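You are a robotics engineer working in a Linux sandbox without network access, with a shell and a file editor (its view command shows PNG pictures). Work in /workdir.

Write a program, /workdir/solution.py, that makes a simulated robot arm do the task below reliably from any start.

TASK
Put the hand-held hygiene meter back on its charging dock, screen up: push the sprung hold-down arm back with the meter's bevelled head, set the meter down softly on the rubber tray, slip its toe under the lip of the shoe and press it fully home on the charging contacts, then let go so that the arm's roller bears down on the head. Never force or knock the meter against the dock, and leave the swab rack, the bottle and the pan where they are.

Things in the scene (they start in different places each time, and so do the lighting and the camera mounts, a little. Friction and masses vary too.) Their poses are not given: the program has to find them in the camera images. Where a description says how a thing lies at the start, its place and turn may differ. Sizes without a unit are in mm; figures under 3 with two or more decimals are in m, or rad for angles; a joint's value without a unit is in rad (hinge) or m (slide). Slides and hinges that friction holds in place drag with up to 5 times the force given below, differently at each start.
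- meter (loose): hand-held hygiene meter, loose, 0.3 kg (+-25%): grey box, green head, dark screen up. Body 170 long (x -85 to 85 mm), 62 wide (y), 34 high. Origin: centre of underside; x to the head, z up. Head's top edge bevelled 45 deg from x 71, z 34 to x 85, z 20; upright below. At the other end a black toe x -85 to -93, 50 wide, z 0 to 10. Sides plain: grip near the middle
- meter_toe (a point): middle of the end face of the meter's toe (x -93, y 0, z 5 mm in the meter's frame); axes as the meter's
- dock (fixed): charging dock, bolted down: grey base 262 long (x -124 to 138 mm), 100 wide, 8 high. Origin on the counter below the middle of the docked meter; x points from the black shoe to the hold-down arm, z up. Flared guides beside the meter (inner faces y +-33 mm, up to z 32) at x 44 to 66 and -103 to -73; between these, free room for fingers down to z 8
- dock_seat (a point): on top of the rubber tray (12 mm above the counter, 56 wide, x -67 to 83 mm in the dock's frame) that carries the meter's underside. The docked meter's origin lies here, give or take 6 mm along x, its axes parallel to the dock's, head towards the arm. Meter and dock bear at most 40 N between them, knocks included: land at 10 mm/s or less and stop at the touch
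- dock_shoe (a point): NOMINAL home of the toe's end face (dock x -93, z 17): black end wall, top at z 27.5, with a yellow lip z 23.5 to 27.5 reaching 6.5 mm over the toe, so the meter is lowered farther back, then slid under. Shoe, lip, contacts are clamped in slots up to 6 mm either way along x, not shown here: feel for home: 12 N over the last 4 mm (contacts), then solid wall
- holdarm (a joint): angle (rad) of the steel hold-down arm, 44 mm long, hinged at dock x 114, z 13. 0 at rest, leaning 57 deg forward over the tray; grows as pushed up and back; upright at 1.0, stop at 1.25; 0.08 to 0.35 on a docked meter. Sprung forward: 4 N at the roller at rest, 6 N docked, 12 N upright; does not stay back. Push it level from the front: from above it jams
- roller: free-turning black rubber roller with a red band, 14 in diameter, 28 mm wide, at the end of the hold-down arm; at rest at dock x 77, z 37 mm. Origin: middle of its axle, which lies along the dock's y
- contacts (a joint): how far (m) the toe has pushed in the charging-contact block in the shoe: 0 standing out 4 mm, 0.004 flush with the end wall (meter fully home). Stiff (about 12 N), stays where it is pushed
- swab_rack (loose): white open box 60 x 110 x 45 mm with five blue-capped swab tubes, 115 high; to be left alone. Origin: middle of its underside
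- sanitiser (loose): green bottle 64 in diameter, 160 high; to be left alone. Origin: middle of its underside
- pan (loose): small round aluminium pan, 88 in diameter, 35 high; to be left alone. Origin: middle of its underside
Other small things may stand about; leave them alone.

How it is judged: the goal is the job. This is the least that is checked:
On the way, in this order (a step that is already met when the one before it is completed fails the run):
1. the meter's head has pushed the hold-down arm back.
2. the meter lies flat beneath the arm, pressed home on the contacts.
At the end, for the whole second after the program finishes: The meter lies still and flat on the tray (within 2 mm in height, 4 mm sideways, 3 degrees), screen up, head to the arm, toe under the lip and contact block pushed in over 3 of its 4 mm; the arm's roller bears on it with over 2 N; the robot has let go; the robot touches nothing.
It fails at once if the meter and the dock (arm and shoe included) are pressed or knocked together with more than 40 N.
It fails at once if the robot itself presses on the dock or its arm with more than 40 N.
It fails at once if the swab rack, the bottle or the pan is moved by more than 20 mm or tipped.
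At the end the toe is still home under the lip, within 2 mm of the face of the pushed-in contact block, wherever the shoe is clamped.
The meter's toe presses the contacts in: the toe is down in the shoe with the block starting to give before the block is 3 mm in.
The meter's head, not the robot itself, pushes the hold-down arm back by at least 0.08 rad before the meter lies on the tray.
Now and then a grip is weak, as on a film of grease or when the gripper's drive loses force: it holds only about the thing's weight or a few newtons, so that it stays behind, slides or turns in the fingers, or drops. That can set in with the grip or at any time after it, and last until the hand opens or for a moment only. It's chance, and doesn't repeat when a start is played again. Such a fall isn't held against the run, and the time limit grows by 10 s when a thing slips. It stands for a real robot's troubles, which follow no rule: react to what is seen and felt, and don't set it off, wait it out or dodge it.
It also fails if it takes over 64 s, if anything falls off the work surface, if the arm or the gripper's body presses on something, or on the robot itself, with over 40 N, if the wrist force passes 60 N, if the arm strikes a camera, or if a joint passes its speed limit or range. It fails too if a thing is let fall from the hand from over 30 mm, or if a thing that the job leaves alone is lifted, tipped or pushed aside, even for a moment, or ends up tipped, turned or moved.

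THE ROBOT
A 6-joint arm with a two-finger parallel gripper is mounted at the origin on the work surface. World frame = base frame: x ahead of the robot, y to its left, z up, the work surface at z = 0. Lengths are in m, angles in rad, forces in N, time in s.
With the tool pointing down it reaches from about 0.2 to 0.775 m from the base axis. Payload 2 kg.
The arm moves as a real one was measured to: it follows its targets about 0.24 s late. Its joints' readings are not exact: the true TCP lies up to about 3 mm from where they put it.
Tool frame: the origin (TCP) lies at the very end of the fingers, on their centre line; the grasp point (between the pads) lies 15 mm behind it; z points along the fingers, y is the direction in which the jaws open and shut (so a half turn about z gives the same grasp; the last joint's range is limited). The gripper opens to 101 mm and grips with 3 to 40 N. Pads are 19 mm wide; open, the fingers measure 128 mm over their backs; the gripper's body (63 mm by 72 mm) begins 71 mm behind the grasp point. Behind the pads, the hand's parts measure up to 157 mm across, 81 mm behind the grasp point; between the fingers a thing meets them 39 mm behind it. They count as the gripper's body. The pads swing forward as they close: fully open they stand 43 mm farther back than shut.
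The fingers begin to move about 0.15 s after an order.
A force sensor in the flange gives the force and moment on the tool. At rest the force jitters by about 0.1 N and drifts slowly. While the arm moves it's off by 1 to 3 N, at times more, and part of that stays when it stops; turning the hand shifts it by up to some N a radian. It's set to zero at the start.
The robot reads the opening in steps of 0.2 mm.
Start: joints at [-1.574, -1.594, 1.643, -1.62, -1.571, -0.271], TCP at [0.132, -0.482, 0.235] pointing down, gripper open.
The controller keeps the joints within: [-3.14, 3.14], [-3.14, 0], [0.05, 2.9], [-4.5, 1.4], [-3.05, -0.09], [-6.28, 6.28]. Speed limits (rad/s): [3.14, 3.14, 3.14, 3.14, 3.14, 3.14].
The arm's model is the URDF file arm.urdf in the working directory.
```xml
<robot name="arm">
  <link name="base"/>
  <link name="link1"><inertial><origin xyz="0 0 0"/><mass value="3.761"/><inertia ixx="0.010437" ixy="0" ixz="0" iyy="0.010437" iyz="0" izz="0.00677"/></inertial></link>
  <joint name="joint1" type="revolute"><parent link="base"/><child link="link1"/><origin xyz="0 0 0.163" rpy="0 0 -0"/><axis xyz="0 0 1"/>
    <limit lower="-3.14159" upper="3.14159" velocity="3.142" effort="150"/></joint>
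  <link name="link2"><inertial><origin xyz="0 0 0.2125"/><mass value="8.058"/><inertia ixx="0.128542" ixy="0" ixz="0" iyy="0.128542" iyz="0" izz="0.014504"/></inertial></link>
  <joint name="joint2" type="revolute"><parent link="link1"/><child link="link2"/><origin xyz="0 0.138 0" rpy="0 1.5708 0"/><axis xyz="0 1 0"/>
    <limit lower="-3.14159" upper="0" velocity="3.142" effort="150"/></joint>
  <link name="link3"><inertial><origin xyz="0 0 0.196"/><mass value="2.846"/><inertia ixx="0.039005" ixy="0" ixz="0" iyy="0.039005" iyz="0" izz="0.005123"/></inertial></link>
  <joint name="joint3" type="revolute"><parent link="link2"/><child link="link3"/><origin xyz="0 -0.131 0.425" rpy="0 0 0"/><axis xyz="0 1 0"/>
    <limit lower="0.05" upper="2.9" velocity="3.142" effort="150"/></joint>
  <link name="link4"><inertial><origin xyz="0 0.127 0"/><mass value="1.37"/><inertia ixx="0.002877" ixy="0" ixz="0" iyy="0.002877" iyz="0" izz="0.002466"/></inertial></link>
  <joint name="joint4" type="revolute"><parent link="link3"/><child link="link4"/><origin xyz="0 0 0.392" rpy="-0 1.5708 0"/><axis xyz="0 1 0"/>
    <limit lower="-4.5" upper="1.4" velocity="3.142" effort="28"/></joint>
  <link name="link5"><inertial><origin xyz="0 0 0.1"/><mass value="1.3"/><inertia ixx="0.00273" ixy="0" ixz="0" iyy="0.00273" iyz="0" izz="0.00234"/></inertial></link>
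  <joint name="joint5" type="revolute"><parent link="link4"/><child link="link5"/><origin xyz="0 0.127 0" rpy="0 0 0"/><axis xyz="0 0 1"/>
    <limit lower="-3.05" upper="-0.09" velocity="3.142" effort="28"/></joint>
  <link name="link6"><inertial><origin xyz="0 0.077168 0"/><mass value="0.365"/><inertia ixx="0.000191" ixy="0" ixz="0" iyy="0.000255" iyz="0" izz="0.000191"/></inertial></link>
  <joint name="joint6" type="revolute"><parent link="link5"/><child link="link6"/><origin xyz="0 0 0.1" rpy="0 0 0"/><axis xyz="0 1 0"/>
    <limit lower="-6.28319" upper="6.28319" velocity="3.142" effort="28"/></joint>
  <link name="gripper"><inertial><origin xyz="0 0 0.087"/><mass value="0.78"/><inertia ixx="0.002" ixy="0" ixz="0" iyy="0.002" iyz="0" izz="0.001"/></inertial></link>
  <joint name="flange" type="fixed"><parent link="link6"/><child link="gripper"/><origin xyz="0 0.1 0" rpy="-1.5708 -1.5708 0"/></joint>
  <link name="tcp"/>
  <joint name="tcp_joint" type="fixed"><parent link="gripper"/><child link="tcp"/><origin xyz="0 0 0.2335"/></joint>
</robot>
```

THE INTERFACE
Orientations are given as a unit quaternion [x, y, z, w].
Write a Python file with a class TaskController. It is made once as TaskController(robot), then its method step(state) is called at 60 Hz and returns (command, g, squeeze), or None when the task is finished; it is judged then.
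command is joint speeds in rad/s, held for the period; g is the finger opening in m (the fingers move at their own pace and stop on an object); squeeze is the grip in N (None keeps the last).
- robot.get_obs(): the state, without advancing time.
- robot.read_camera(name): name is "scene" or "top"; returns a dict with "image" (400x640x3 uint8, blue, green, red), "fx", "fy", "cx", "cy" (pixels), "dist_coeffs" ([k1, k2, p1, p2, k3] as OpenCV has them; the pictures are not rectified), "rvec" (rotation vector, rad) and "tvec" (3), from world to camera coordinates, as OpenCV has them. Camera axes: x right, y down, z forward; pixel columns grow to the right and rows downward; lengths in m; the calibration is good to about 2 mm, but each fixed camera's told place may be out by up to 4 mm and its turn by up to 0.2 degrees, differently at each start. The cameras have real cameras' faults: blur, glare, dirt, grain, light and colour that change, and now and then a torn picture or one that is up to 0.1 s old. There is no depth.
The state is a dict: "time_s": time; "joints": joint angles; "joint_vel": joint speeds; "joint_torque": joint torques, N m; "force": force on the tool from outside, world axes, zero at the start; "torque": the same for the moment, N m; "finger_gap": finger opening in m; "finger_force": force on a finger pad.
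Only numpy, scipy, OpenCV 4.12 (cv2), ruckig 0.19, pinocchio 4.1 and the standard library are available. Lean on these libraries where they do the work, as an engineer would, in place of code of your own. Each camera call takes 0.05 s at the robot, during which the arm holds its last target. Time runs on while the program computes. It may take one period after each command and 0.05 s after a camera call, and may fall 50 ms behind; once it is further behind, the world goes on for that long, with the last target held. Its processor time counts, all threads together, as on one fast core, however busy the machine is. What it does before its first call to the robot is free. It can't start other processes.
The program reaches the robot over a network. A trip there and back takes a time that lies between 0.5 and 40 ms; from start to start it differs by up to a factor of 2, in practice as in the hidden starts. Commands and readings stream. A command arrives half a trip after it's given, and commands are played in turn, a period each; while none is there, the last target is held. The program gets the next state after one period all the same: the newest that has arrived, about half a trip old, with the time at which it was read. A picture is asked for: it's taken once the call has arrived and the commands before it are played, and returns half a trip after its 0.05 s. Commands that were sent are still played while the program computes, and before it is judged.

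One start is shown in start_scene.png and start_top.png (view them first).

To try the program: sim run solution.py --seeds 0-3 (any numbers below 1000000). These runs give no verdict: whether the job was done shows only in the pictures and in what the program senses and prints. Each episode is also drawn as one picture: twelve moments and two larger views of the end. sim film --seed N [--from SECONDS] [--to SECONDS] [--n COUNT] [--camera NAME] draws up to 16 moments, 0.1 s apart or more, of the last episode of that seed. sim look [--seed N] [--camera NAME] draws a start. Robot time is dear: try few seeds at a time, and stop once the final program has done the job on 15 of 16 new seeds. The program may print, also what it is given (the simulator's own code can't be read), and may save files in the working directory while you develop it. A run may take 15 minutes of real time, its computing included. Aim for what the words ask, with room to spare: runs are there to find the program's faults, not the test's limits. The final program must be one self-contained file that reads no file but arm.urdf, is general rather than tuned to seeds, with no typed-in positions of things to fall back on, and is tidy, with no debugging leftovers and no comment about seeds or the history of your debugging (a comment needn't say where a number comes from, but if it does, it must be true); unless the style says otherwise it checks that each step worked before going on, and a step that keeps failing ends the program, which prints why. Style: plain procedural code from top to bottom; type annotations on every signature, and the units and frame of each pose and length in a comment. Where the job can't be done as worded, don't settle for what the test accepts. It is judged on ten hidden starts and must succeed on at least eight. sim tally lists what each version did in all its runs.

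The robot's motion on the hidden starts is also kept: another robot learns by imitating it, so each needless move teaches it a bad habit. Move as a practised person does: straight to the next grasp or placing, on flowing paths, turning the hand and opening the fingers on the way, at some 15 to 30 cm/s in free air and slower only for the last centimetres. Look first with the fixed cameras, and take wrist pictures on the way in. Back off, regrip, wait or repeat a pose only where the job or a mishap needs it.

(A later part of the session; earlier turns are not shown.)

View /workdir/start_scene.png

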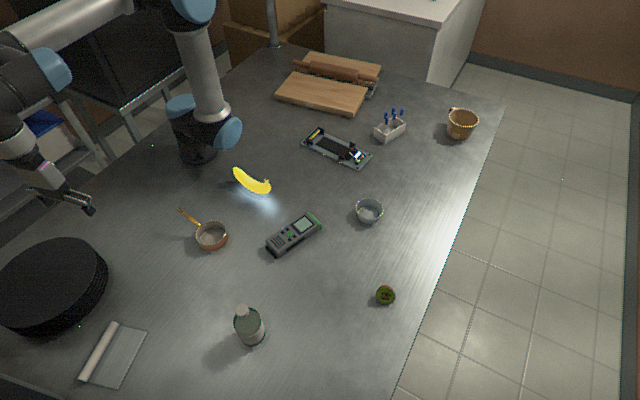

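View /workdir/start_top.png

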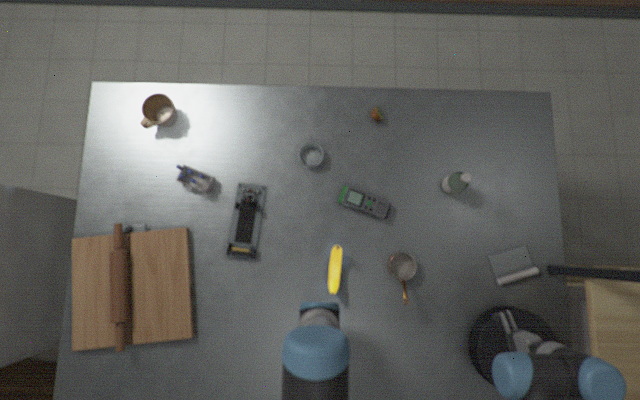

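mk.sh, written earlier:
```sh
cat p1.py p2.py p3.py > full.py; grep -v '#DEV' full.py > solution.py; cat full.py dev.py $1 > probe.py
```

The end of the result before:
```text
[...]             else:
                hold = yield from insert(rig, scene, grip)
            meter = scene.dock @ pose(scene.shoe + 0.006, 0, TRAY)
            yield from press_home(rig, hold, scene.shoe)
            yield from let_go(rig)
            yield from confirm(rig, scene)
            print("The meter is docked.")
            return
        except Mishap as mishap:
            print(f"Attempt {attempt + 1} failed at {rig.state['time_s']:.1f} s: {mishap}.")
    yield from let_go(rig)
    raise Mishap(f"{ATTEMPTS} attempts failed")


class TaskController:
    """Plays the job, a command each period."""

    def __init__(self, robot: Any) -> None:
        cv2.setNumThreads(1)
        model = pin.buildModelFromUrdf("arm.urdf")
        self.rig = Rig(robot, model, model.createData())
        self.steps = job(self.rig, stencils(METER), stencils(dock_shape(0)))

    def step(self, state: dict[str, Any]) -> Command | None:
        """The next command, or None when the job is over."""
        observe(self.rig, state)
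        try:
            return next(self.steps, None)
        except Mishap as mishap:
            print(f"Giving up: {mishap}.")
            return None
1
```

```bash
cd /workdir && cat mk.sh && cat -n full.py | sed -n 1,330p
```

```bash
cd /workdir && cat -n full.py | sed -n '331,$p'; awk 'length>120{print FILENAME": "FNR}' p1.py p2.py p3.py
```

```text
cat p1.py p2.py p3.py > full.py; grep -v '#DEV' full.py > solution.py; cat full.py dev.py $1 > probe.py
     1	"""Put the hygiene meter back on its charging dock.
     2	
     3	Lengths are in m, angles in rad, forces in N and times in s unless a comment says otherwise.
     4	A pose is a 4x4 matrix; its comment names the frame that it is given in.
     5	"""
     6	from collections.abc import Callable, Generator, Iterator, Sequence
     7	from dataclasses import dataclass, field
     8	from typing import Any
     9	
    10	import cv2
    11	import numpy as np
    12	import pinocchio as pin
    13	import ruckig
    14	from numpy.linalg import inv, norm
    15	from scipy import fft
    16	from scipy.optimize import least_squares
    17	from scipy.spatial.transform import Rotation
    18	
    19	Array = np.ndarray
    20	Camera = dict[str, Any]
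    21	Face = tuple[str, list[tuple[float, float, float]]]  # paint, four corners (mm, part's frame)
    22	Shape = tuple[Array, Array, Array]  # corners (m, part's frame), patch of each face, patch colours
    23	Command = tuple[Array, float, float]  # joint speeds (rad/s), finger opening (m), squeeze (N)
    24	Steps = Generator[Command, None, Any]
    25	
    26	
    27	class Mishap(Exception):
    28	    """A step did not work; the message says why."""
    29	
    30	
    31	def pose(x: float = 0, y: float = 0, z: float = 0,
    32	         roll: float = 0, pitch: float = 0, yaw: float = 0) -> Array:
    33	    """Pose from a shift (m) and turns (rad) about the fixed x, y and z axes."""
    34	    matrix = np.eye(4)
    35	    matrix[:3, :3] = pin.rpy.rpyToMatrix(float(roll), float(pitch), float(yaw))
    36	    matrix[:3, 3] = x, y, z
    37	    return matrix
    38	
    39	
    40	def coordinates(matrix: Array) -> Array:
    41	    """x, y, z (m), roll, pitch, yaw (rad) of a pose, in the frame that it is given in."""
    42	    return np.r_[matrix[:3, 3], pin.rpy.matrixToRpy(matrix[:3, :3])]
    43	
    44	
    45	# ---------------------------------------------------------------- what the parts look like
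    46	
    47	PAINT = {  # blue, green, red
    48	    "body": (105, 105, 105), "grille": (80, 80, 80), "black": (30, 30, 30), "green": (65, 130, 60),
    49	    "screen": (150, 175, 145), "base": (105, 105, 100), "tray": (38, 38, 38), "guide": (42, 42, 42),
    50	    "steel": (85, 85, 88), "yellow": (60, 195, 215), "red": (45, 45, 150),
    51	}
    52	
    53	
    54	def lid(paint: str, x0: float, x1: float, y0: float, y1: float, z: float) -> list[Face]:
    55	    """An upward-facing rectangle (mm, part's frame)."""
    56	    return [(paint, [(x0, y0, z), (x1, y0, z), (x1, y1, z), (x0, y1, z)])]
    57	
    58	
    59	def box(paint: str, x0: float, x1: float, y0: float, y1: float, z0: float, z1: float) -> list[Face]:
    60	    """The sides and top of a box (mm, part's frame)."""
    61	    ring = [(x0, y0), (x1, y0), (x1, y1), (x0, y1), (x0, y0)]
    62	    sides = [(paint, [(*a, z0), (*b, z0), (*b, z1), (*a, z1)]) for a, b in zip(ring, ring[1:])]
    63	    return sides + lid(paint, x0, x1, y0, y1, z1)
    64	
    65	
    66	def make_shape(faces: list[Face]) -> Shape:
    67	    """Group faces, listed in drawing order, into patches of one paint that face the same way."""
    68	    corners = np.array([points for _, points in faces]) / 1000
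    69	    normals = np.sign(np.cross(corners[:, 2] - corners[:, 0], corners[:, 3] - corners[:, 1]).round(9))
    70	    keys = [(paint, *normal) for (paint, _), normal in zip(faces, normals.tolist())]
    71	    patches = list(dict.fromkeys(keys))
    72	    colours = [np.array(PAINT[paint]) * (1.0 if up > 0 else 0.65) for paint, _, _, up in patches]
    73	    return corners, np.array([patches.index(key) + 1 for key in keys]), np.array([PAINT["body"], *colours])
    74	
    75	
    76	def meter_shape() -> Shape:
    77	    """The meter (figures in mm, meter frame)."""
    78	    faces = box("black", -93, -85, -25, 25, 0, 10) + box("body", -85, 71, -31, 31, 0, 34)
    79	    faces += box("black", -54, 16, -31, 31, 11, 22)[0:3:2]
    80	    faces += [("green", [(71, -31, 0), (85, -31, 0), (85, -31, 20), (71, -31, 34)]),
    81	              ("green", [(85, 31, 0), (71, 31, 0), (71, 31, 34), (85, 31, 20)]),
    82	              ("green", [(85, -31, 0), (85, 31, 0), (85, 31, 20), (85, -31, 20)]),
    83	              ("green", [(71, -31, 34), (85, -31, 20), (85, 31, 20), (71, 31, 34)])]
    84	    faces += lid("black", 4.5, 61.5, -24, 24, 34.5) + lid("screen", 11, 56.5, -19.5, 19.5, 34.5)
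    85	    faces += lid("green", -25.5, -9.5, -8, 8, 34.5) + lid("grille", -75.5, -44, -20, 20, 34)
    86	    for x in (-29.5, -11.5):
    87	        for y in (-17, 17):
    88	            faces += lid("black", x - 4.5, x + 4.5, y - 4.5, y + 4.5, 34.5)
    89	    return make_shape(faces)
    90	
    91	
    92	def dock_shape(shoe: float) -> Shape:
    93	    """The empty dock (figures in mm, dock frame) with its shoe shifted by `shoe` (m, dock x)."""
    94	    wall = -93 + 1000 * shoe
    95	    faces = box("base", -124, 138, -50, 50, 0, 8) + box("tray", -67, 83, -28, 28, 8, 12)
    96	    for x in (-112, 127):
    97	        for y in (-41, 41):
    98	            faces += lid("black", x - 3.5, x + 3.5, y - 3.5, y + 3.5, 9)
    99	    faces += box("steel", 88, 121, -30, 30, 8, 16)
   100	    faces += box("guide", -103, -73, 33, 43, 8, 32) + box("guide", 44, 66, 33, 41, 8, 32)
   101	    faces += box("black", wall - 13, wall, -33, 33, 8, 27.5)
   102	    faces += lid("yellow", wall - 1, wall + 7.5, -29, 29, 27.5)
   103	    faces += box("tray", 71, 83, -14, 14, 31, 43) + lid("red", 71, 83, -4, 4, 43)
   104	    faces += box("guide", -103, -73, -43, -33, 8, 32) + box("guide", 44, 66, -41, -33, 8, 32)
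   105	    return make_shape(faces)
   106	
   107	
   108	METER = meter_shape()
   109	
   110	
   111	# ---------------------------------------------------------------- finding them in the pictures
   112	
   113	CAMERAS = ("top", "scene")
   114	BLUR = {"scene": 0.9, "top": 1.15}  # px, of each camera's picture once it is smoothed
   115	FINE = 4  # drawn samples along a pixel's side
   116	CELL = 0.004  # m, side of a cell in the map of the counter
   117	MAP_X = 0.1 + CELL * np.arange(192)  # m, world: the counter in front of the robot
   118	MAP_Y = CELL * np.arange(-160, 160)  # m, world
   119	LIP_MIDDLE = -0.08975  # m, dock x of the middle of the yellow strip on a shoe at its nominal place
   120	YAWS = np.radians(np.arange(0, 360, 8))  # rad, world
   121	
   122	
   123	def photograph(robot: Any, name: str, count: int = 3) -> Camera:
   124	    """A camera's calibration and the median of some pictures, which drops grain and torn ones."""
   125	    shots = [robot.read_camera(name) for _ in range(count)]
   126	    image = np.sort([shot["image"] for shot in shots], axis=0)[count // 2].astype(np.float32)
   127	    return {**shots[-1], "name": name, "image": cv2.GaussianBlur(image, (0, 0), 0.7),
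   128	            "rotation": Rotation.from_rotvec(shots[-1]["rvec"]).as_matrix()}
   129	
   130	
   131	def project(camera: Camera, part: Array, points: Array) -> Array:
   132	    """Pixels (column, row) of points (m, part's frame) of a part at pose `part` (world)."""
   133	    seen = points @ (camera["rotation"] @ part[:3, :3]).T + camera["rotation"] @ part[:3, 3] + camera["tvec"]
   134	    x, y = seen[..., 0] / seen[..., 2], seen[..., 1] / seen[..., 2]
   135	    k1, k2, p1, p2, k3 = camera["dist_coeffs"]
   136	    r2 = x * x + y * y
   137	    radial = 1 + r2 * (k1 + r2 * (k2 + r2 * k3))
   138	    return np.stack([camera["fx"] * (x * radial + 2 * p1 * x * y + p2 * (r2 + 2 * x * x)) + camera["cx"],
   139	                     camera["fy"] * (y * radial + 2 * p2 * x * y + p1 * (r2 + 2 * y * y)) + camera["cy"]], -1)
   140	
   141	
   142	def draw(shape: Shape, pixels: Array, size: Sequence[int]) -> Array:
   143	    """Patch numbers, FINE samples to the pixel, of a shape with its corners at `pixels`."""
   144	    fine = (pixels + 0.5) * FINE - 0.5
   145	    a, b = fine[:, 2] - fine[:, 0], fine[:, 3] - fine[:, 1]
   146	    facing = a[:, 0] * b[:, 1] < a[:, 1] * b[:, 0]
   147	    canvas = np.zeros((size[1] * FINE, size[0] * FINE), np.uint8)
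   148	    for polygon, patch in zip(np.round(fine[facing] * 16).astype(np.int32), shape[1][facing]):
   149	        cv2.fillConvexPoly(canvas, polygon, int(patch), shift=4)
   150	    return canvas
   151	
   152	
   153	def contrast(image: Array) -> Array:
   154	    """Local contrast of a map in brightness, greenness and yellowness."""
   155	    blue, green, red = cv2.split(np.log(image + 20))
   156	    layers = cv2.merge([(blue + green + red) / 3, 2 * green - red - blue, (red + green) / 2 - blue])
   157	    return layers - cv2.GaussianBlur(layers, (0, 0), 3)
   158	
   159	
   160	def unwarp(camera: Camera, part: Array, x: Array, y: Array, z: float) -> Array:
   161	    """The picture on a grid x, y at height z (m, frame of `part`, a pose in the world)."""
   162	    grid = np.stack(np.broadcast_arrays(x[None, :], y[:, None], z), -1)
   163	    return cv2.remap(camera["image"], project(camera, part, grid).astype(np.float32), None,
   164	                     cv2.INTER_LINEAR, borderMode=cv2.BORDER_REPLICATE)
   165	
   166	
   167	def plan_view(shape: Shape, cell: float, half: int) -> Array:
   168	    """A shape from above, `half` cells of side `cell` (m) either way of its origin; rows run along y."""
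   169	    size = (2 * half + 1, 2 * half + 1)
   170	    plan = shape[2][draw(shape, shape[0][..., :2] * (1, -1) / cell + half, size)[::-1]].astype(np.float32)
   171	    return cv2.GaussianBlur(cv2.resize(plan, size, interpolation=cv2.INTER_AREA), (0, 0), 0.0035 / cell)
   172	
   173	
   174	def stencils(shape: Shape) -> Array:
   175	    """Spectra of a shape's contrast, as seen from above at each of YAWS, about the map's first cell."""
   176	    half = int(norm(shape[0][..., :2], axis=-1).max() / CELL)
   177	    plan = contrast(plan_view(shape, CELL, half))
   178	    turned = [cv2.warpAffine(plan, cv2.getRotationMatrix2D((half, half), -np.degrees(yaw), 1),
   179	                             (len(MAP_X), len(MAP_Y))) for yaw in YAWS]
   180	    return fft.rfft2(np.roll(turned, (-half, -half), (1, 2)).transpose(3, 0, 1, 2)).conj()
   181	
   182	
   183	def search(cameras: list[Camera], spectra: Array, height: float) -> Iterator[Array]:
   184	    """The two likeliest level poses (world) of a part with its markings at `height` (m, world z)."""
   185	    counter = sum(contrast(unwarp(camera, np.eye(4), MAP_X, MAP_Y, height)) for camera in cameras)
   186	    counter /= np.sqrt(cv2.GaussianBlur((counter ** 2).sum(-1), (0, 0), 8) + 0.005)[..., None]
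   187	    scores = fft.irfft2(sum(a * b for a, b in zip(spectra, fft.rfft2(counter.transpose(2, 0, 1)))))
   188	    for _ in range(2):
   189	        turn, row, column = np.unravel_index(scores.argmax(), scores.shape)
   190	        yield pose(MAP_X[column], MAP_Y[row], yaw=YAWS[turn])
   191	        alike = np.cos(YAWS - YAWS[turn]) > 0.5
   192	        scores[alike, max(row - 12, 0):row + 13, max(column - 12, 0):column + 13] = 0
   193	
   194	
   195	def window(camera: Camera, shape: Shape, part: Array) -> Array:
   196	    """Least and greatest pixel (column, row) of a box around a shape at pose `part` (world)."""
   197	    pixels = project(camera, part, shape[0])
   198	    size = np.array(camera["image"].shape[1::-1])
   199	    low = np.clip(pixels.min((0, 1)).astype(int) - 3, 0, size - 8)
   200	    return np.array([low, np.clip(pixels.max((0, 1)).astype(int) + 5, low + 8, size)])
   201	
   202	
   203	def coverage(camera: Camera, shape: Shape, part: Array, bounds: Array) -> Array:
   204	    """Share of each pixel within `bounds` that the background and each patch cover; `part` is a pose (world)."""
   205	    columns, rows = bounds[1] - bounds[0]
   206	    patches = len(shape[2])
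   207	    drawn = draw(shape, project(camera, part, shape[0]) - bounds[0], (columns, rows))
   208	    pixel = np.arange(rows * FINE)[:, None] // FINE * columns + np.arange(columns * FINE) // FINE
   209	    counts = np.bincount((pixel * patches + drawn).ravel(), minlength=rows * columns * patches)
   210	    shares = counts.astype(np.float32).reshape(rows, columns, patches) / FINE ** 2
   211	    return cv2.GaussianBlur(shares, (5, 5), BLUR[camera["name"]])
   212	
   213	
   214	def unexplained(seen: Array, cover: Array, places: Array, colours: Array) -> Array:
   215	    """What is left of pixels `seen` (..., pixel, colour) at `places` (pixel, 2) once patches are painted over them.
   216	
   217	    The patches' colours are fitted, starting from `colours`, so that light and glare matter little.
   218	    """
   219	    basis = np.column_stack([cover, np.ones(len(places)), (places - places.mean(0)) / 50]).astype(np.float32)
   220	    painted = cover @ colours
   221	    painted = (painted - painted.mean(0)).astype(np.float32)
   222	    gain = np.maximum((seen * painted).sum((-2, -1), keepdims=True) / (painted ** 2).sum(), 0)
   223	    stiffness = np.diag([2.0] * len(colours) + [0.001] * 3)
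   224	    rest = seen - gain * painted
   225	    return rest - basis @ (np.linalg.solve(basis.T @ basis + stiffness, basis.T).astype(np.float32) @ rest)
   226	
   227	
   228	def comparison(camera: Camera, shape: Shape, part: Array) -> Callable[[Shape, Array], Array]:
   229	    """A function that gives the scaled pixel errors of a shape at a pose (world) close to `part` (world)."""
   230	    bounds = window(camera, shape, part)
   231	    row, column = np.nonzero(coverage(camera, shape, part, bounds)[..., 0] < 0.25)
   232	    if len(row) < 60:
   233	        return lambda shape, part: np.ones(1)
   234	    places = np.column_stack([column, row]) + bounds[0]
   235	    lighting = np.column_stack([np.ones(len(row)), places])
   236	    seen = camera["image"][places[:, 1], places[:, 0]]
   237	    seen = seen - lighting @ np.linalg.lstsq(lighting, seen)[0]
   238	    seen /= seen.std() + 1e-3
   239	    return lambda shape, part: unexplained(seen, coverage(camera, shape, part, bounds)[row, column],
   240	                                           places, shape[2]).ravel()
   241	
   242	
   243	def fit(cameras: list[Camera], model: Callable[[Array], tuple[Shape, Array]], units: Sequence[float],
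   244	        rounds: int = 2) -> tuple[Array, float]:
   245	    """Parameters, starting from zero, for which the model's shape and pose (world) match the pictures.
   246	
   247	    `units` holds, for each parameter, a change that shifts the part by about a third of a pixel.
   248	    Also returns the share of the pictures' variance that is left unexplained.
   249	    """
   250	    best = np.zeros(len(units))
   251	    for _ in range(rounds):
   252	        views = [comparison(camera, *model(best * units)) for camera in cameras]
   253	
   254	        def errors(steps: Array) -> Array:
   255	            shape, part = model(steps * units)
   256	            return np.concatenate([view(shape, part) for view in views])
   257	
   258	        def slopes(steps: Array) -> Array:
   259	            return np.column_stack([errors(steps + half) - errors(steps - half) for half in np.eye(len(units)) / 2])
   260	
   261	        result = least_squares(lambda move: errors(best + move), np.zeros(len(units)),
   262	                               lambda move: slopes(best + move), loss="soft_l1", f_scale=0.4,
   263	                               x_scale=4.0, ftol=3e-3, max_nfev=6)
   264	        best = best + result.x
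   265	    return best * units, float(np.mean(result.fun ** 2))
   266	
   267	
   268	def shoe_shift(camera: Camera, dock: Array) -> float:
   269	    """How far (m, dock x) the shoe is clamped from its nominal place, going by its yellow lip."""
   270	    x = np.arange(-0.112, -0.070, 0.0005)
   271	    blue, green, red = unwarp(camera, dock, x, np.linspace(-0.02, 0.02, 15), 0.027).mean(0).T
   272	    yellow = (red + green) / 2 - blue
   273	    weight = np.maximum(yellow - (yellow.max() + np.median(yellow)) / 2, 0) + 1e-9
   274	    return float(np.average(x, weights=weight) - LIP_MIDDLE)
   275	
   276	
   277	def fit_dock(camera: Camera, dock: Array) -> tuple[Array, float]:
   278	    """The dock's pose (world) in one camera, from a rough one, and the misfit."""
   279	    for _ in range(2):
   280	        shoe = shoe_shift(camera, dock)
   281	        (x, y, yaw), misfit = fit([camera], lambda p: (dock_shape(shoe - p[0]), dock @ pose(p[0], p[1], yaw=p[2])),
   282	                                  [0.001, 0.001, 0.012], rounds=1)
   283	        dock = dock @ pose(x, y, yaw=yaw)
   284	    return dock, misfit
   285	
   286	
   287	def fit_meter(cameras: list[Camera], meter: Array, free: Sequence[int]) -> tuple[Array, float]:
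   288	    """The meter's pose (world), from a rough one whose `free` coordinates may change, and the misfit."""
   289	    axes = np.eye(6)[list(free)]
   290	    change, misfit = fit(cameras, lambda p: (METER, meter @ pose(*p @ axes)),
   291	                         axes @ [0.001, 0.001, 0.0015, 0.04, 0.02, 0.015])
   292	    return meter @ pose(*change @ axes), misfit
   293	
   294	
   295	def find_dock(cameras: list[Camera], spectra: Array) -> tuple[Array, float, dict[str, Array]]:
   296	    """The dock's pose (world) and its shoe's shift (m, dock x).
   297	
   298	    Also returns, by camera name, the shift (m, world) from that pose to where the camera sees the dock.
   299	    """
   300	    for rough in search(cameras, spectra, 0.015):
   301	        docks, misfits = zip(*(fit_dock(camera, rough) for camera in cameras))
   302	        dock = docks[0] @ pose(*coordinates(inv(docks[0]) @ docks[1]) / 2)
   303	        offsets = {camera["name"]: (seen - dock)[:3, 3] for camera, seen in zip(cameras, docks)}
   304	        if np.mean(misfits) < 0.33 and np.abs(list(offsets.values())).max() < 0.01:
   305	            shoe = np.mean([shoe_shift(camera, seen) for camera, seen in zip(cameras, docks)])
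   306	            return dock, float(np.clip(shoe, -0.006, 0.006)), offsets
   307	    raise Mishap("the dock is not to be seen")
   308	
   309	
   310	def aligned(camera: Camera, offsets: dict[str, Array]) -> Camera:
   311	    """A camera with its told place corrected so that it sees the dock where the other one does."""
   312	    return {**camera, "tvec": camera["tvec"] + camera["rotation"] @ offsets[camera["name"]]}
   313	
   314	
   315	def hand_outline(tool: Array) -> list[Array]:
   316	    """Corners (m, world) of convex bodies around the fingers, linkage and gripper; `tool` is the TCP (world)."""
   317	    bodies = [[(x, side * y, z) for x in (-12, 12) for y, z in ((30, -9), (43, -9), (30, -60), (55, -60))]
   318	              for side in (-1, 1)]  # mm, tool frame
   319	    bodies.append([(x, side * y, z) for side in (-1, 1) for x in (-16, 16) for y, z in ((50, -54), (70, -96))])
   320	    bodies.append([(x, y, z) for x in (-25, 25) for y in (-36, 36) for z in (-86, -200)])
   321	    return [np.array(body) / 1000 @ tool[:3, :3].T + tool[:3, 3] for body in bodies]
   322	
   323	
   324	def find_near(camera: Camera, meter: Array, hand: Sequence[Array] = ()) -> tuple[Array, float]:
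   325	    """The pose (world) of the meter, close to `meter` (world) and partly behind the `hand` outline.
   326	
   327	    Only shifts along the meter's x and y are tried. Also returns how well its green parts match, up to 1.
   328	    """
   329	    bounds = window(camera, METER, meter)
   330	    cover = coverage(camera, METER, meter, bounds)
```

```text
   331	    hidden = cover[..., 0].copy()
   332	    for body in hand:
   333	        outline = np.round(project(camera, np.eye(4), body) - bounds[0]).astype(np.int32)
   334	        cv2.fillConvexPoly(hidden, cv2.convexHull(outline), 1)
   335	    row, column = np.nonzero(hidden < 0.15)
   336	    if len(row) < 150:
   337	        return meter, 0.0
   338	    places = np.column_stack([column, row]) + bounds[0]
   339	    best = np.zeros(3)  # m, meter frame
   340	    for step, count in ((0.002, 7), (0.0005, 3)):
   341	        shifts = best + step * np.mgrid[-count:count + 1, -count:count + 1, 0:1].reshape(3, -1).T
   342	        moves = project(camera, meter, shifts + (0, 0, 0.034)) - project(camera, meter, np.array([0, 0, 0.034]))
   343	        seen = np.log(20 + cv2.remap(camera["image"], np.float32(places + moves[:, None]), None, cv2.INTER_CUBIC).clip(0))
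   344	        rest = unexplained(seen, cover[row, column], places, np.log(20 + METER[2]))
   345	        index = np.abs(rest).sum((1, 2)).argmin()
   346	        best = shifts[index]
   347	    greenness = np.array([-1, 2, -1])
   348	    return meter @ pose(*best), np.corrcoef(seen[index] @ greenness, cover[row, column] @ METER[2] @ greenness)[0, 1]
   349	
   350	
   351	def find_meter(cameras: list[Camera], spectra: Array, flat: bool) -> Array:
   352	    """The meter's pose (world); unless it is known to lie `flat` on the counter it may be propped up."""
   353	    for rough in search(cameras, spectra, 0.034 if flat else 0.044):
   354	        meter, misfit = fit_meter(cameras, rough, (0, 1, 5))
   355	        for height in () if flat else (0.006, 0.022):  # m, world z
   356	            raised, raised_misfit = fit_meter(cameras, rough @ pose(z=height), (0, 1, 2, 4, 5))
   357	            higher_end = raised[2, 3] + 0.085 * abs(raised[2, 0])  # m, world z
   358	            if raised_misfit < misfit and higher_end > 0.007:
   359	                meter, misfit = raised, raised_misfit
   360	        if not on_counter(meter):  # roll is measured poorly, so only a marked one is believed
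   361	            rolled, rolled_misfit = fit_meter(cameras, meter, range(6))
   362	            if abs(rolled[2, 1]) > 0.12 and rolled_misfit < 0.9 * misfit:
   363	                meter, misfit = rolled, rolled_misfit
   364	        if misfit < 0.4 and np.mean([find_near(camera, meter)[1] for camera in cameras]) > 0.52:
   365	            return meter
   366	    raise Mishap("no meter is to be seen lying screen up")
   367	
   368	
   369	def on_counter(meter: Array) -> bool:
   370	    """Whether the meter at `meter` (world) lies flat on the counter."""
   371	    return abs(meter[2, 3]) < 0.001 and meter[2, 2] > 0.9999
   372	
   373	
   374	def find_swabs(cameras: list[Camera]) -> Array:
   375	    """Places (m, world x and y) where both cameras see blue at the height of the swab tubes' caps."""
   376	    blueness = []
   377	    for camera in cameras:
   378	        blue, green, red = cv2.split(np.log(unwarp(camera, np.eye(4), MAP_X, MAP_Y, 0.11) + 20))
   379	        tint = blue - (green + red) / 2
   380	        blueness.append(cv2.dilate(cv2.GaussianBlur(tint, (0, 0), 1) - cv2.blur(tint, (41, 41)), np.ones((3, 3))))
   381	    rows, columns = np.nonzero(np.min(blueness, axis=0) > 0.12)
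   382	    return np.column_stack([MAP_X[columns], MAP_Y[rows]])
   383	
   384	
   385	# ---------------------------------------------------------------- moving the arm
   386	
   387	PERIOD = 1 / 60
   388	LAG = 0.12  # s, the part of the arm's lateness that leading the target makes up for
   389	SPEED = 0.3  # m/s, in free air
   390	TURN_SPEED = 1.6  # rad/s
   391	
   392	
   393	@dataclass
   394	class Rig:
   395	    """The robot, its latest state and the targets last given to it."""
   396	    robot: Any
   397	    model: pin.Model
   398	    data: pin.Data
   399	    state: dict[str, Any] = field(default_factory=dict)
   400	    joints: Array = field(default_factory=lambda: np.zeros(6))  # rad, target
   401	    gap: float = 0.1  # m, ordered finger opening
   402	    squeeze: float = 40.0  # N, ordered
   403	    slipped: bool = False  # whether the pads' force has jumped or sagged since the fingers closed
   404	
   405	
   406	def tool_pose(rig: Rig, joints: Array) -> Array:
   407	    """Pose of the TCP (world) at these joint angles."""
   408	    pin.framesForwardKinematics(rig.model, rig.data, joints)
   409	    return rig.data.oMf[rig.model.getFrameId("tcp")].homogeneous
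   410	
   411	
   412	def drive(rig: Rig, tool: Array) -> Command:
   413	    """The command that takes the TCP's target to the nearby pose `tool` (world) in one period."""
   414	    joints = rig.joints
   415	    for _ in range(2):
   416	        error = pin.log6(inv(tool_pose(rig, joints)) @ tool).vector
   417	        jacobian = pin.computeFrameJacobian(rig.model, rig.data, joints, rig.model.getFrameId("tcp"))
   418	        joints = joints + np.linalg.solve(jacobian, error)
   419	    speeds = (joints - rig.joints) / PERIOD
   420	    speeds /= max(1.0, np.abs(speeds).max() / 2.5)
   421	    rig.joints = rig.joints + speeds * PERIOD
   422	    return speeds, rig.gap, rig.squeeze
   423	
   424	
   425	def wait(rig: Rig, seconds: float) -> Steps:
   426	    """Hold the arm's target."""
   427	    for _ in range(round(seconds / PERIOD)):
   428	        yield np.zeros(6), rig.gap, rig.squeeze
   429	
   430	
   431	def profile(distance: float, speed: float, acceleration: float) -> Array:
   432	    """Share of a rest-to-rest, jerk-limited move to aim for in each period, leading by LAG."""
   433	    request = ruckig.InputParameter(1)
   434	    request.target_position = [abs(distance) + 1e-6]
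   435	    request.max_velocity, request.max_acceleration, request.max_jerk = [speed], [acceleration], [6 * acceleration]
   436	    trajectory = ruckig.Trajectory(1)
   437	    ruckig.Ruckig(1).calculate(request, trajectory)
   438	    times = np.arange(1, np.ceil(trajectory.duration / PERIOD) + 1) * PERIOD
   439	    places, speeds, _ = np.array([trajectory.at_time(time) for time in times]).T[0]
   440	    return np.minimum((places + LAG * speeds) / request.target_position[0], 1)
   441	
   442	
   443	def travel(rig: Rig, goal: Array, height: float, rise: float, fall: float) -> Iterator[Command]:
   444	    """Arc to the TCP pose `goal` (world) by way of `height` (m, world z), turning on the way.
   445	
   446	    The first `rise` and the last `fall` (m) of the way are straight up and down.
   447	    """
   448	    start = tool_pose(rig, rig.joints)
   449	    top = max(height, start[2, 3], goal[2, 3])
   450	    shift = np.r_[(goal - start)[:2, 3], 0]
   451	    turn = pin.log3(goal[:3, :3] @ start[:3, :3].T)
   452	    up = (top - start[2, 3]) * profile(top - start[2, 3], SPEED, 0.8)
   453	    down = (top - goal[2, 3]) * profile(top - goal[2, 3], SPEED, 0.6)
   454	    across = profile(max(norm(shift), norm(turn) * SPEED / TURN_SPEED), SPEED, 0.7)
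   455	    leave = np.searchsorted(up, min(rise, up[-1]))
   456	    sink = max(leave + len(across) - np.searchsorted(down, down[-1] - fall), leave)
   457	    for tick in range(max(len(up), leave + len(across), sink + len(down))):
   458	        risen, share, sunk = (np.interp(tick - begin, np.arange(len(leg)), leg, left=0)
   459	                              for leg, begin in ((up, 0), (across, leave), (down, sink)))
   460	        tool = pose(*start[:3, 3] + share * shift + (0, 0, risen - sunk))
   461	        tool[:3, :3] = pin.exp3(share * turn) @ start[:3, :3]
   462	        yield drive(rig, tool)
   463	
   464	
   465	def settle(rig: Rig, within: float) -> Steps:
   466	    """Wait until the TCP is `within` (m) of its target."""
   467	    for _ in range(60):
   468	        if norm((tool_pose(rig, rig.state["joints"]) - tool_pose(rig, rig.joints))[:3, 3]) < within:
   469	            return
   470	        yield from wait(rig, PERIOD)
   471	    raise Mishap("the arm does not reach its target")
   472	
   473	
   474	def wrench(rig: Rig) -> Array:
   475	    """The wrist's force (N) and moment (N m) as two rows, in world axes."""
   476	    return np.array([rig.state["force"], rig.state["torque"]])
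   477	
   478	
   479	def resting_wrench(rig: Rig) -> Steps:
   480	    """Return the wrench, averaged over a moment at rest."""
   481	    readings = []
   482	    for _ in range(6):
   483	        yield from wait(rig, PERIOD)
   484	        readings.append(wrench(rig))
   485	    return np.mean(readings, axis=0)
   486	
   487	
   488	# ---------------------------------------------------------------- the job
   489	
   490	WIDTH = 0.062  # m, of the meter
   491	GRIP = pose(0, 0, -0.004, roll=np.pi)  # TCP (meter frame); at this opening the fingertips are 11 mm behind it
   492	FIRM, LIGHT = 40.0, 4.0  # N, squeeze for holding the meter, and for letting it turn in the pads
   493	SLIP_STEP = 2.4  # N, a change in the pads' force within one period that only a slip causes
   494	TRAY = 0.012  # m, dock z
   495	HOVER = np.array([-0.03, 0, 0.048])  # m, dock frame: meter's origin, with the head short of the roller
   496	PUSH_HEIGHT = 0.032  # m, dock z of the meter's underside: above the shoe, below the roller's axle
   497	ROLLER_TOUCH = -0.015  # m, dock x of the meter's origin as its head meets the roller
   498	PAD_HEIGHT = 0.02  # m, meter z of the middle of the pads
   499	LEAN = 0.04  # rad, by which the hand leans back as it lowers the meter under the roller
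   500	ATTEMPTS = 6
   501	
   502	
   503	@dataclass
   504	class Scene:
   505	    """What is known about the things on the counter."""
   506	    dock: Array  # pose (world)
   507	    shoe: float  # m, dock x: the shoe's shift, which is also where the meter's origin is at home
   508	    offsets: dict[str, Array]  # m, world: from `dock` to where each camera sees it
   509	    swabs: Array  # m, world x and y
   510	
   511	
   512	@dataclass
   513	class Hold:
   514	    """The meter between the fingers, steered by feel in a frame that it lies along."""
   515	    frame: Array  # pose of that frame (world): the dock's, except while the fingers close
   516	    grip: Array  # pose of the TCP (meter frame)
   517	    tare: Array  # N and N m, world: the wrench before any contact
   518	    target: Array  # m, in `frame`: where the meter's origin is steered to
   519	    velocity: Array = field(default_factory=lambda: np.zeros(3))  # m/s, in `frame`
   520	    force: Array = field(default_factory=lambda: np.zeros(3))  # N, in `frame`: contact force on the hand
   521	    twist: float = 0.0  # N m, contact moment about the z axis of `frame`
   522	    yaw: float = 0.0  # rad, in `frame`: how far the hand has given way to that moment
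   523	
   524	
   525	def observe(rig: Rig, state: dict[str, Any]) -> None:
   526	    """Take in the robot's new state and watch the pads' force for a slip."""
   527	    if not rig.state:
   528	        rig.joints = np.array(state["joints"])
   529	    elif abs(state["finger_force"] - rig.state["finger_force"]) > SLIP_STEP or state["finger_force"] < 0.7 * FIRM:
   530	        rig.slipped = True
   531	    rig.state = state
   532	
   533	
   534	def holding(rig: Rig) -> bool:
   535	    """Whether the meter is between the fingers."""
   536	    return abs(rig.state["finger_gap"] - WIDTH) < 0.004
   537	
   538	
   539	def position(rig: Rig, hold: Hold) -> Array:
   540	    """Where the joints' readings put the meter's origin (m, hold's frame)."""
   541	    return (inv(hold.frame) @ tool_pose(rig, rig.state["joints"]) @ inv(hold.grip))[:3, 3]
   542	
   543	
   544	def steer(rig: Rig, hold: Hold, velocity: Sequence[float]) -> Steps:
   545	    """Move the meter for a period at `velocity` (m/s, hold's frame), giving way to the side guides."""
   546	    slack = 2.0 if hold.force[2] < 0 else 1.0  # N; on a guide's flare most of the force points up
   547	    give = 0.0007 * (hold.force[1] - np.clip(hold.force[1], -slack, slack))  # m/s
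   548	    hold.velocity += np.clip(np.add(velocity, (0, give, 0)) - hold.velocity, -0.3 * PERIOD, 0.3 * PERIOD)
   549	    hold.target += hold.velocity * PERIOD
   550	    hold.yaw += 0.06 * (hold.twist - np.clip(hold.twist, -0.18, 0.18)) * PERIOD
   551	    yield drive(rig, hold.frame @ pose(*hold.target + LAG * hold.velocity, yaw=hold.yaw) @ hold.grip)
   552	    force, moment = (wrench(rig) - hold.tare) @ hold.frame[:3, :3]
   553	    hold.force += 0.5 * (force - hold.force)
   554	    hold.twist += 0.5 * (moment[2] - hold.twist)
   555	    if rig.gap < WIDTH and not holding(rig):
   556	        raise Mishap("the meter slid out of the fingers")
   557	
   558	
   559	def close(rig: Rig) -> Steps:
   560	    """Close the fingers on the meter."""
   561	    rig.gap = WIDTH - 0.012
   562	    for _ in range(45):
   563	        yield from wait(rig, PERIOD)
   564	        if holding(rig) and rig.state["finger_force"] > 0.85 * rig.squeeze:
   565	            yield from wait(rig, 3 * PERIOD)
   566	            rig.slipped = False
   567	            return
   568	    raise Mishap("the fingers got no firm grip on the meter")
   569	
   570	
   571	def pick(rig: Rig, scene: Scene, meter: Array) -> Steps:
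   572	    """Grip the meter lying at `meter` (world); return the TCP's pose (meter frame) and the wrench before gripping."""
   573	    tool = tool_pose(rig, rig.joints)
   574	    grip = max((GRIP, GRIP @ pose(yaw=np.pi)), key=lambda option: (meter @ option)[:3, 0] @ tool[:3, 0])
   575	    rig.gap, rig.squeeze = WIDTH + 0.024, FIRM
   576	    yield from travel(rig, meter @ grip, 0, 0, 0.06)
   577	    yield from settle(rig, 0.004)
   578	    tare = wrench(rig)
   579	    if not on_counter(meter):  # on the dock it can't slide to meet the fingers: close slowly and give way instead
   580	        tare = yield from resting_wrench(rig)
   581	        hold = Hold(meter, grip, tare, np.zeros(3))
   582	        for gap in np.linspace(WIDTH + 0.015, WIDTH, 54):  # m
   583	            rig.gap = gap
   584	            yield from steer(rig, hold, (0, 0, 0.0003 * max(hold.force[2] - 2, 0)))
   585	        if between_guides(scene, meter):
   586	            shift_dock(scene, hold.target[1])
   587	    yield from close(rig)
   588	    grip = grip.copy()
   589	    grip[2, 3] = (inv(meter) @ tool_pose(rig, rig.state["joints"]))[2, 3]
   590	    return grip, tare
   591	
   592	
   593	def carry(rig: Rig, scene: Scene, grip: Array) -> Steps:
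   594	    """Carry the meter, with the TCP at `grip` (meter frame), to HOVER."""
   595	    start, goal = tool_pose(rig, rig.joints), scene.dock @ pose(*HOVER) @ grip
   596	    path = np.linspace(start[:2, 3], goal[:2, 3], 30)  # m, world x and y
   597	    if norm(path[-1] - path[0]) < 0.06:  # it is on the dock already
   598	        height, rise, fall = 0.0, 0.02, 0.0  # m, as travel() has them
   599	    elif (norm(scene.swabs[:, None] - path, axis=-1) < 0.115).any():  # over the swab tubes
   600	        height, rise, fall = 0.13, 0.12, 0.07
< truncated lines 271-273 >
...mand in travel(rig, goal, height, rise, fall):
   604	        yield command
   605	        if not holding(rig):
   606	            raise Mishap("the meter slid out of the fingers")
   607	    yield from settle(rig, 0.001)
   608	
   609	
   610	def shift_dock(scene: Scene, shift: float) -> None:
   611	    """Correct, by `shift` (m, dock y), where the arm takes the dock and all that the cameras see to be."""
   612	    scene.dock = scene.dock @ pose(y=shift)
   613	    scene.offsets = {name: offset - shift * scene.dock[:3, 1] for name, offset in scene.offsets.items()}
   614	
   615	
   616	def line_up(rig: Rig, scene: Scene, hold: Hold) -> None:
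   617	    """Measure the hovering meter against the dock in one camera, whose own errors then cancel."""
   618	    camera = aligned(photograph(rig.robot, "scene"), scene.offsets)
   619	    tool = tool_pose(rig, rig.state["joints"])
   620	    seen, match = find_near(camera, tool @ inv(hold.grip), hand_outline(tool))
   621	    along, across = (inv(tool @ inv(hold.grip)) @ seen)[:2, 3]
   622	    print('hover %.1f %.1f match %.2f' % (along * 1e3, across * 1e3, match))  #DEV
   623	    if match < 0.6:
   624	        print("The held meter is hard to see; going by feel.")
   625	        return
   626	    if max(abs(along), abs(across)) > 0.0135:
   627	        raise Mishap("the meter has shifted in the fingers")
   628	    shift_dock(scene, -across)
   629	    hold.frame = scene.dock
   630	    hold.grip = pose(x=-along) @ hold.grip
   631	    hold.target += along, across, 0
   632	
   633	
   634	def push_arm(rig: Rig, hold: Hold, shoe: float) -> Steps:
   635	    """Push the arm back, level, until the toe is past the lip of the shoe, shifted by `shoe` (m, dock x)."""
   636	    while hold.force[0] > -3.5:
   637	        rest = np.array([0, PUSH_HEIGHT]) - hold.target[1:]
   638	        room = ROLLER_TOUCH - 0.006 - hold.target[0]
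   639	        forward = 0.03 if norm(rest) < 0.0015 else np.clip(6 * room, -0.03, 0.03)
   640	        yield from steer(rig, hold, (forward, *np.clip(8 * rest, -0.035, 0.035)))
   641	        if rig.slipped:
   642	            raise Mishap("the meter slipped on the way to the roller")
   643	        if hold.force[2] > 5 or hold.target[0] > ROLLER_TOUCH + 0.014:
   644	            raise Mishap("the head did not meet the roller squarely")
   645	    error = ROLLER_TOUCH - position(rig, hold)[0]
   646	    print('roller %.1f' % (error * 1e3), hold.target * 1e3)  #DEV
   647	    if error > 0.01:
   648	        raise Mishap("the meter ran into something short of the roller")
   649	    hold.grip = pose(x=-error) @ hold.grip
   650	    hold.target[0] += error
   651	    while (rest := shoe + 0.0115 - hold.target[0]) > 0.0005:
   652	        yield from steer(rig, hold, (min(0.03, 8 * rest), 0, 0))
   653	        if rig.slipped:
   654	            raise Mishap("the meter slipped while pushing the arm")
   655	        if norm(hold.force) > 24:
   656	            raise Mishap("the arm did not give way")
   657	
   658	
   659	def sink(rig: Rig, hold: Hold, heights: list[float]) -> Steps:
   660	    """Lower the meter for a period, slower near the tray and as the dock resists.
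   661	
   662	    `heights` (m, dock z) keeps the way so far. Returns whether the meter has come to a stop.
   663	    """
   664	    speed = np.interp(hold.target[2] - TRAY, (0.003, 0.005), (0.004, 0.0095))
   665	    ease = np.interp(abs(hold.twist), (0.25, 0.5), (1, 0.15))  # an end that rides on a flare needs time to slide off
   666	    yield from steer(rig, hold, (0, 0, -speed * np.clip(1 - hold.force[2] / 8, -0.3, ease)))
   667	    heights.append(hold.target[2])
   668	    return len(heights) > 36 and heights[-36] - heights[-1] < 0.0002
   669	
   670	
   671	def land(rig: Rig, hold: Hold) -> Steps:
   672	    """Lower the meter between the guides until it touches the tray.
   673	
   674	    The roller tips the meter head down in the pads, which would hold the toe above the slot under
   675	    the lip, so on the way down the hand leans back about the pads.
   676	    """
   677	    heights = []  # m, dock z
   678	    while hold.force[2] < 0.5 or hold.target[2] > TRAY + 0.005:
   679	        if len(heights) < 60:
   680	            hold.grip = pose(z=PAD_HEIGHT) @ pose(pitch=-LEAN / 60) @ pose(z=-PAD_HEIGHT) @ hold.grip
   681	        if (yield from sink(rig, hold, heights)):
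   682	            raise Mishap("the meter caught on something above the tray")
   683	        if rig.slipped:
   684	            raise Mishap("the meter slipped while it was lowered")
   685	        if hold.target[2] < TRAY - 0.004:
   686	            raise Mishap("the tray was not felt")
   687	    print('touch', position(rig, hold) * 1e3)  #DEV
   688	
   689	
   690	def set_down(rig: Rig, hold: Hold) -> Steps:
   691	    """Lower the meter where it is, then ease the grip so that it beds down on whatever is under it."""
   692	    for squeeze in (FIRM, LIGHT):
   693	        rig.squeeze = squeeze
   694	        heights = []  # m, dock z
   695	        while hold.target[2] > TRAY and not (yield from sink(rig, hold, heights)):
   696	            if squeeze == FIRM and hold.force[2] > 5:
   697	                break
   698	
   699	
   700	def press_home(rig: Rig, hold: Hold, shoe: float) -> Steps:
   701	    """Slide the toe under the lip and up to the end wall of the shoe, shifted by `shoe` (m, dock x)."""
   702	    trail = []  # dock x (m) and pressing force (N) so far
   703	    trouble = None
   704	    while trouble is None:
   705	        speed = np.interp(hold.force[0], (14, 20), (0.006, 0.003))
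   706	        lift = 0.0002 * (hold.force[2] - 1)  # m/s, keeps a light touch on the tray
   707	        yield from steer(rig, hold, (-speed, 0, lift if hold.force[0] < 3 else max(lift, 0)))
   708	        x, force = position(rig, hold)[0], hold.force[0]
   709	        trail.append((x, force))
   710	        stopped = force > 17 and force - min(earlier for place, earlier in trail if place < x + 0.0006) > 6
   711	        contacts_felt = min(earlier for place, earlier in trail if place < x + 0.003) > 5
   712	        if rig.slipped:
   713	            trouble = "the meter slipped while it was pressed home"
   714	        elif stopped and (contacts_felt or x < shoe + 0.0025):
   715	            break
   716	        elif force > 27 or (stopped and x > shoe + 0.0055):
   717	            trouble = "the toe stopped short of the end wall"
   718	        elif x < shoe - 0.008:
   719	            trouble = "the end wall was not felt"
   720	    print('wall %.1f shoe %.1f' % (x * 1e3, shoe * 1e3), 'F by x', np.array([min(trail, key=lambda t: abs(t[0] - x - d / 1e3))[1] for d in (6, 5, 4, 3, 2, 1, 0)]))  #DEV
   721	    for _ in range(12):
   722	        yield from steer(rig, hold, (0.0007 * max(hold.force[0] - 5, 0), 0, 0))
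   723	    if trouble:
   724	        raise Mishap(trouble)
   725	
   726	
   727	def insert(rig: Rig, scene: Scene, grip: Array) -> Steps:
   728	    """Take the gripped meter, with the TCP at `grip` (meter frame), onto the tray; return the Hold.
   729	
   730	    If that fails over the dock, the meter is set down there before the Mishap is passed on.
   731	    """
   732	    yield from carry(rig, scene, grip)
   733	    hold = Hold(scene.dock, grip, (yield from resting_wrench(rig)), HOVER.copy())
   734	    try:
   735	        if rig.slipped:
   736	            raise Mishap("the meter slipped on the way to the dock")
   737	        line_up(rig, scene, hold)
   738	        yield from push_arm(rig, hold, scene.shoe)
   739	        yield from land(rig, hold)
   740	    except Mishap:
   741	        if holding(rig):
   742	            yield from set_down(rig, hold)
   743	        raise
   744	    return hold
   745	
   746	
   747	def let_go(rig: Rig) -> Steps:
   748	    """Open the fingers until they are clear of the meter."""
   749	    rig.gap = WIDTH + 0.016
   750	    for _ in range(60):
   751	        yield from wait(rig, PERIOD)
   752	        if rig.state["finger_gap"] > WIDTH + 0.008:
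   753	            return
   754	    raise Mishap("the fingers do not open")
   755	
   756	
   757	def confirm(rig: Rig, scene: Scene) -> Steps:
   758	    """Lift the open hand away and see that the meter has stayed at home."""
   759	    yield from travel(rig, pose(z=0.09) @ tool_pose(rig, rig.joints), 0, 0.09, 0)
   760	    yield from settle(rig, 0.005)
   761	    camera = aligned(photograph(rig.robot, "scene"), scene.offsets)
   762	    home = scene.dock @ pose(scene.shoe, 0, TRAY)
   763	    seen, match = find_near(camera, home, hand_outline(tool_pose(rig, rig.state["joints"])))
   764	    print('end', (inv(home) @ seen)[:2, 3] * 1e3, 'match %.2f' % match)  #DEV
   765	    if match < 0.35:
   766	        print("The docked meter is hard to see; it was felt to be home.")
   767	    elif (np.abs((inv(home) @ seen)[:2, 3]) > (0.003, 0.005)).any():
   768	        raise Mishap("the meter did not stay at home")
   769	
   770	
   771	def find_again(rig: Rig, scene: Scene, spectra: Array, last: Array) -> Steps:
   772	    """Let go and return the meter's pose (world); `last` (world) is where it last lay."""
   773	    tool = tool_pose(rig, rig.state["joints"])
   774	    shift = (tool - last)[:3, 3]  # m, world
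   775	    stayed_behind = on_counter(last) and norm(shift[:2]) < 0.004 and shift[2] < 0.045
   776	    yield from let_go(rig)
   777	    if stayed_behind or on_tray(scene, last):
   778	        camera = aligned(photograph(rig.robot, "scene"), scene.offsets)
   779	        meter, match = find_near(camera, last, hand_outline(tool_pose(rig, rig.state["joints"])))
   780	        print('stayed', coordinates(inv(last) @ meter) * 1e3, match)  #DEV
   781	        if match > 0.4 and abs((inv(last) @ meter)[1, 3]) < 0.008:
   782	            return meter
   783	    aside = tool_pose(rig, rig.joints)  # world: drawn back out of both cameras' view of the counter
   784	    aside[:3, 3] = 0.28, np.copysign(0.25, aside[1, 3]), 0.22
   785	    yield from travel(rig, aside, 0, max(0.15 - tool[2, 3], 0), 0)
   786	    yield from settle(rig, 0.01)
   787	    return find_meter([aligned(photograph(rig.robot, name), scene.offsets) for name in CAMERAS], spectra, False)
   788	
   789	
   790	def between_guides(scene: Scene, meter: Array) -> bool:
   791	    """Whether the meter at `meter` (world) lies low along the dock's middle, head to the arm."""
   792	    x, y, z, roll, _, yaw = coordinates(inv(scene.dock) @ meter)  # m and rad, dock frame
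   793	    return -0.05 < x < 0.025 and abs(y) < 0.006 and 0.006 < z < 0.025 and abs(roll) < 0.1 and abs(yaw) < 0.07
   794	
   795	
   796	def on_tray(scene: Scene, meter: Array) -> bool:
   797	    """Whether the meter at `meter` (world) lies between the guides with its toe down, at or under the lip."""
   798	    x, _, z = (inv(scene.dock) @ meter @ (-0.093, 0, 0, 1))[:3]  # m, dock frame: under the toe's end
   799	    return between_guides(scene, meter) and z < 0.02 and x > scene.shoe - 0.099
   800	
   801	
   802	def at_rest(scene: Scene, meter: Array) -> Array:
   803	    """The pose (world) in which a meter seen at `meter` (world) between the guides has to be resting."""
   804	    x, y = (inv(scene.dock) @ meter)[:2, 3]  # m, dock frame
   805	    if on_tray(scene, meter):
   806	        return scene.dock @ pose(x, 0, TRAY)
   807	    lip_x, lip_z = scene.shoe - 0.0865, 0.0275  # m, dock frame: the edge that props up the meter's tail
   808	    slope = (lip_z - TRAY) / (min(x + 0.085, 0.083) - lip_x)
   809	    return scene.dock @ pose(x, np.clip(y, -0.002, 0.002), lip_z - slope * (x - lip_x), pitch=np.arctan(slope))
   810	
   811	
   812	def survey(robot: Any, meter_spectra: Array, dock_spectra: Array) -> tuple[Scene, Array]:
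   813	    """The scene and the meter's pose (world) at the start."""
   814	    for _ in range(3):
   815	        cameras = [photograph(robot, name) for name in CAMERAS]
   816	        try:
   817	            dock, shoe, offsets = find_dock(cameras, dock_spectra)
   818	            cameras = [aligned(camera, offsets) for camera in cameras]
   819	            return Scene(dock, shoe, offsets, find_swabs(cameras)), find_meter(cameras, meter_spectra, True)
   820	        except Mishap as mishap:
   821	            print(f"Looking failed: {mishap}.")
   822	    raise Mishap("the dock and the meter were not both found")
   823	
   824	
   825	def job(rig: Rig, meter_spectra: Array, dock_spectra: Array) -> Steps:
   826	    """Find the meter and the dock, then dock the meter, taking it up afresh after a mishap."""
   827	    scene, meter = survey(rig.robot, meter_spectra, dock_spectra)  # meter: pose (world) where it last lay
   828	    for attempt in range(ATTEMPTS):
   829	        try:
   830	            if attempt:
   831	                meter = yield from find_again(rig, scene, meter_spectra, meter)
   832	                print('found', coordinates(inv(scene.dock) @ meter) * [1e3, 1e3, 1e3, 57.3, 57.3, 57.3], between_guides(scene, meter), on_tray(scene, meter))  #DEV
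   833	            if between_guides(scene, meter):
   834	                meter = at_rest(scene, meter)
   835	            seated = on_tray(scene, meter)
   836	            grip, tare = yield from pick(rig, scene, meter)
   837	            if seated:
   838	                place = (inv(scene.dock) @ tool_pose(rig, rig.joints) @ inv(grip))[:3, 3]  # m, dock frame
   839	                hold = Hold(scene.dock, grip, tare, place)
   840	            else:
   841	                hold = yield from insert(rig, scene, grip)
   842	            meter = scene.dock @ pose(scene.shoe + 0.006, 0, TRAY)
   843	            yield from press_home(rig, hold, scene.shoe)
   844	            yield from let_go(rig)
   845	            yield from confirm(rig, scene)
   846	            print("The meter is docked.")
   847	            return
   848	        except Mishap as mishap:
   849	            print(f"Attempt {attempt + 1} failed at {rig.state['time_s']:.1f} s: {mishap}.")
   850	    yield from let_go(rig)
   851	    raise Mishap(f"{ATTEMPTS} attempts failed")
   852	
   853	
   854	class TaskController:
   855	    """Plays the job, a command each period."""
   856	
   857	    def __init__(self, robot: Any) -> None:
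   858	        cv2.setNumThreads(1)
   859	        model = pin.buildModelFromUrdf("arm.urdf")
   860	        self.rig = Rig(robot, model, model.createData())
   861	        self.steps = job(self.rig, stencils(METER), stencils(dock_shape(0)))
   862	
   863	    def step(self, state: dict[str, Any]) -> Command | None:
   864	        """The next command, or None when the job is over."""
   865	        observe(self.rig, state)
   866	        try:
   867	            return next(self.steps, None)
   868	        except Mishap as mishap:
   869	            print(f"Giving up: {mishap}.")
   870	            return None
p1.py: 343
p3.py: 235
p3.py: 347
```

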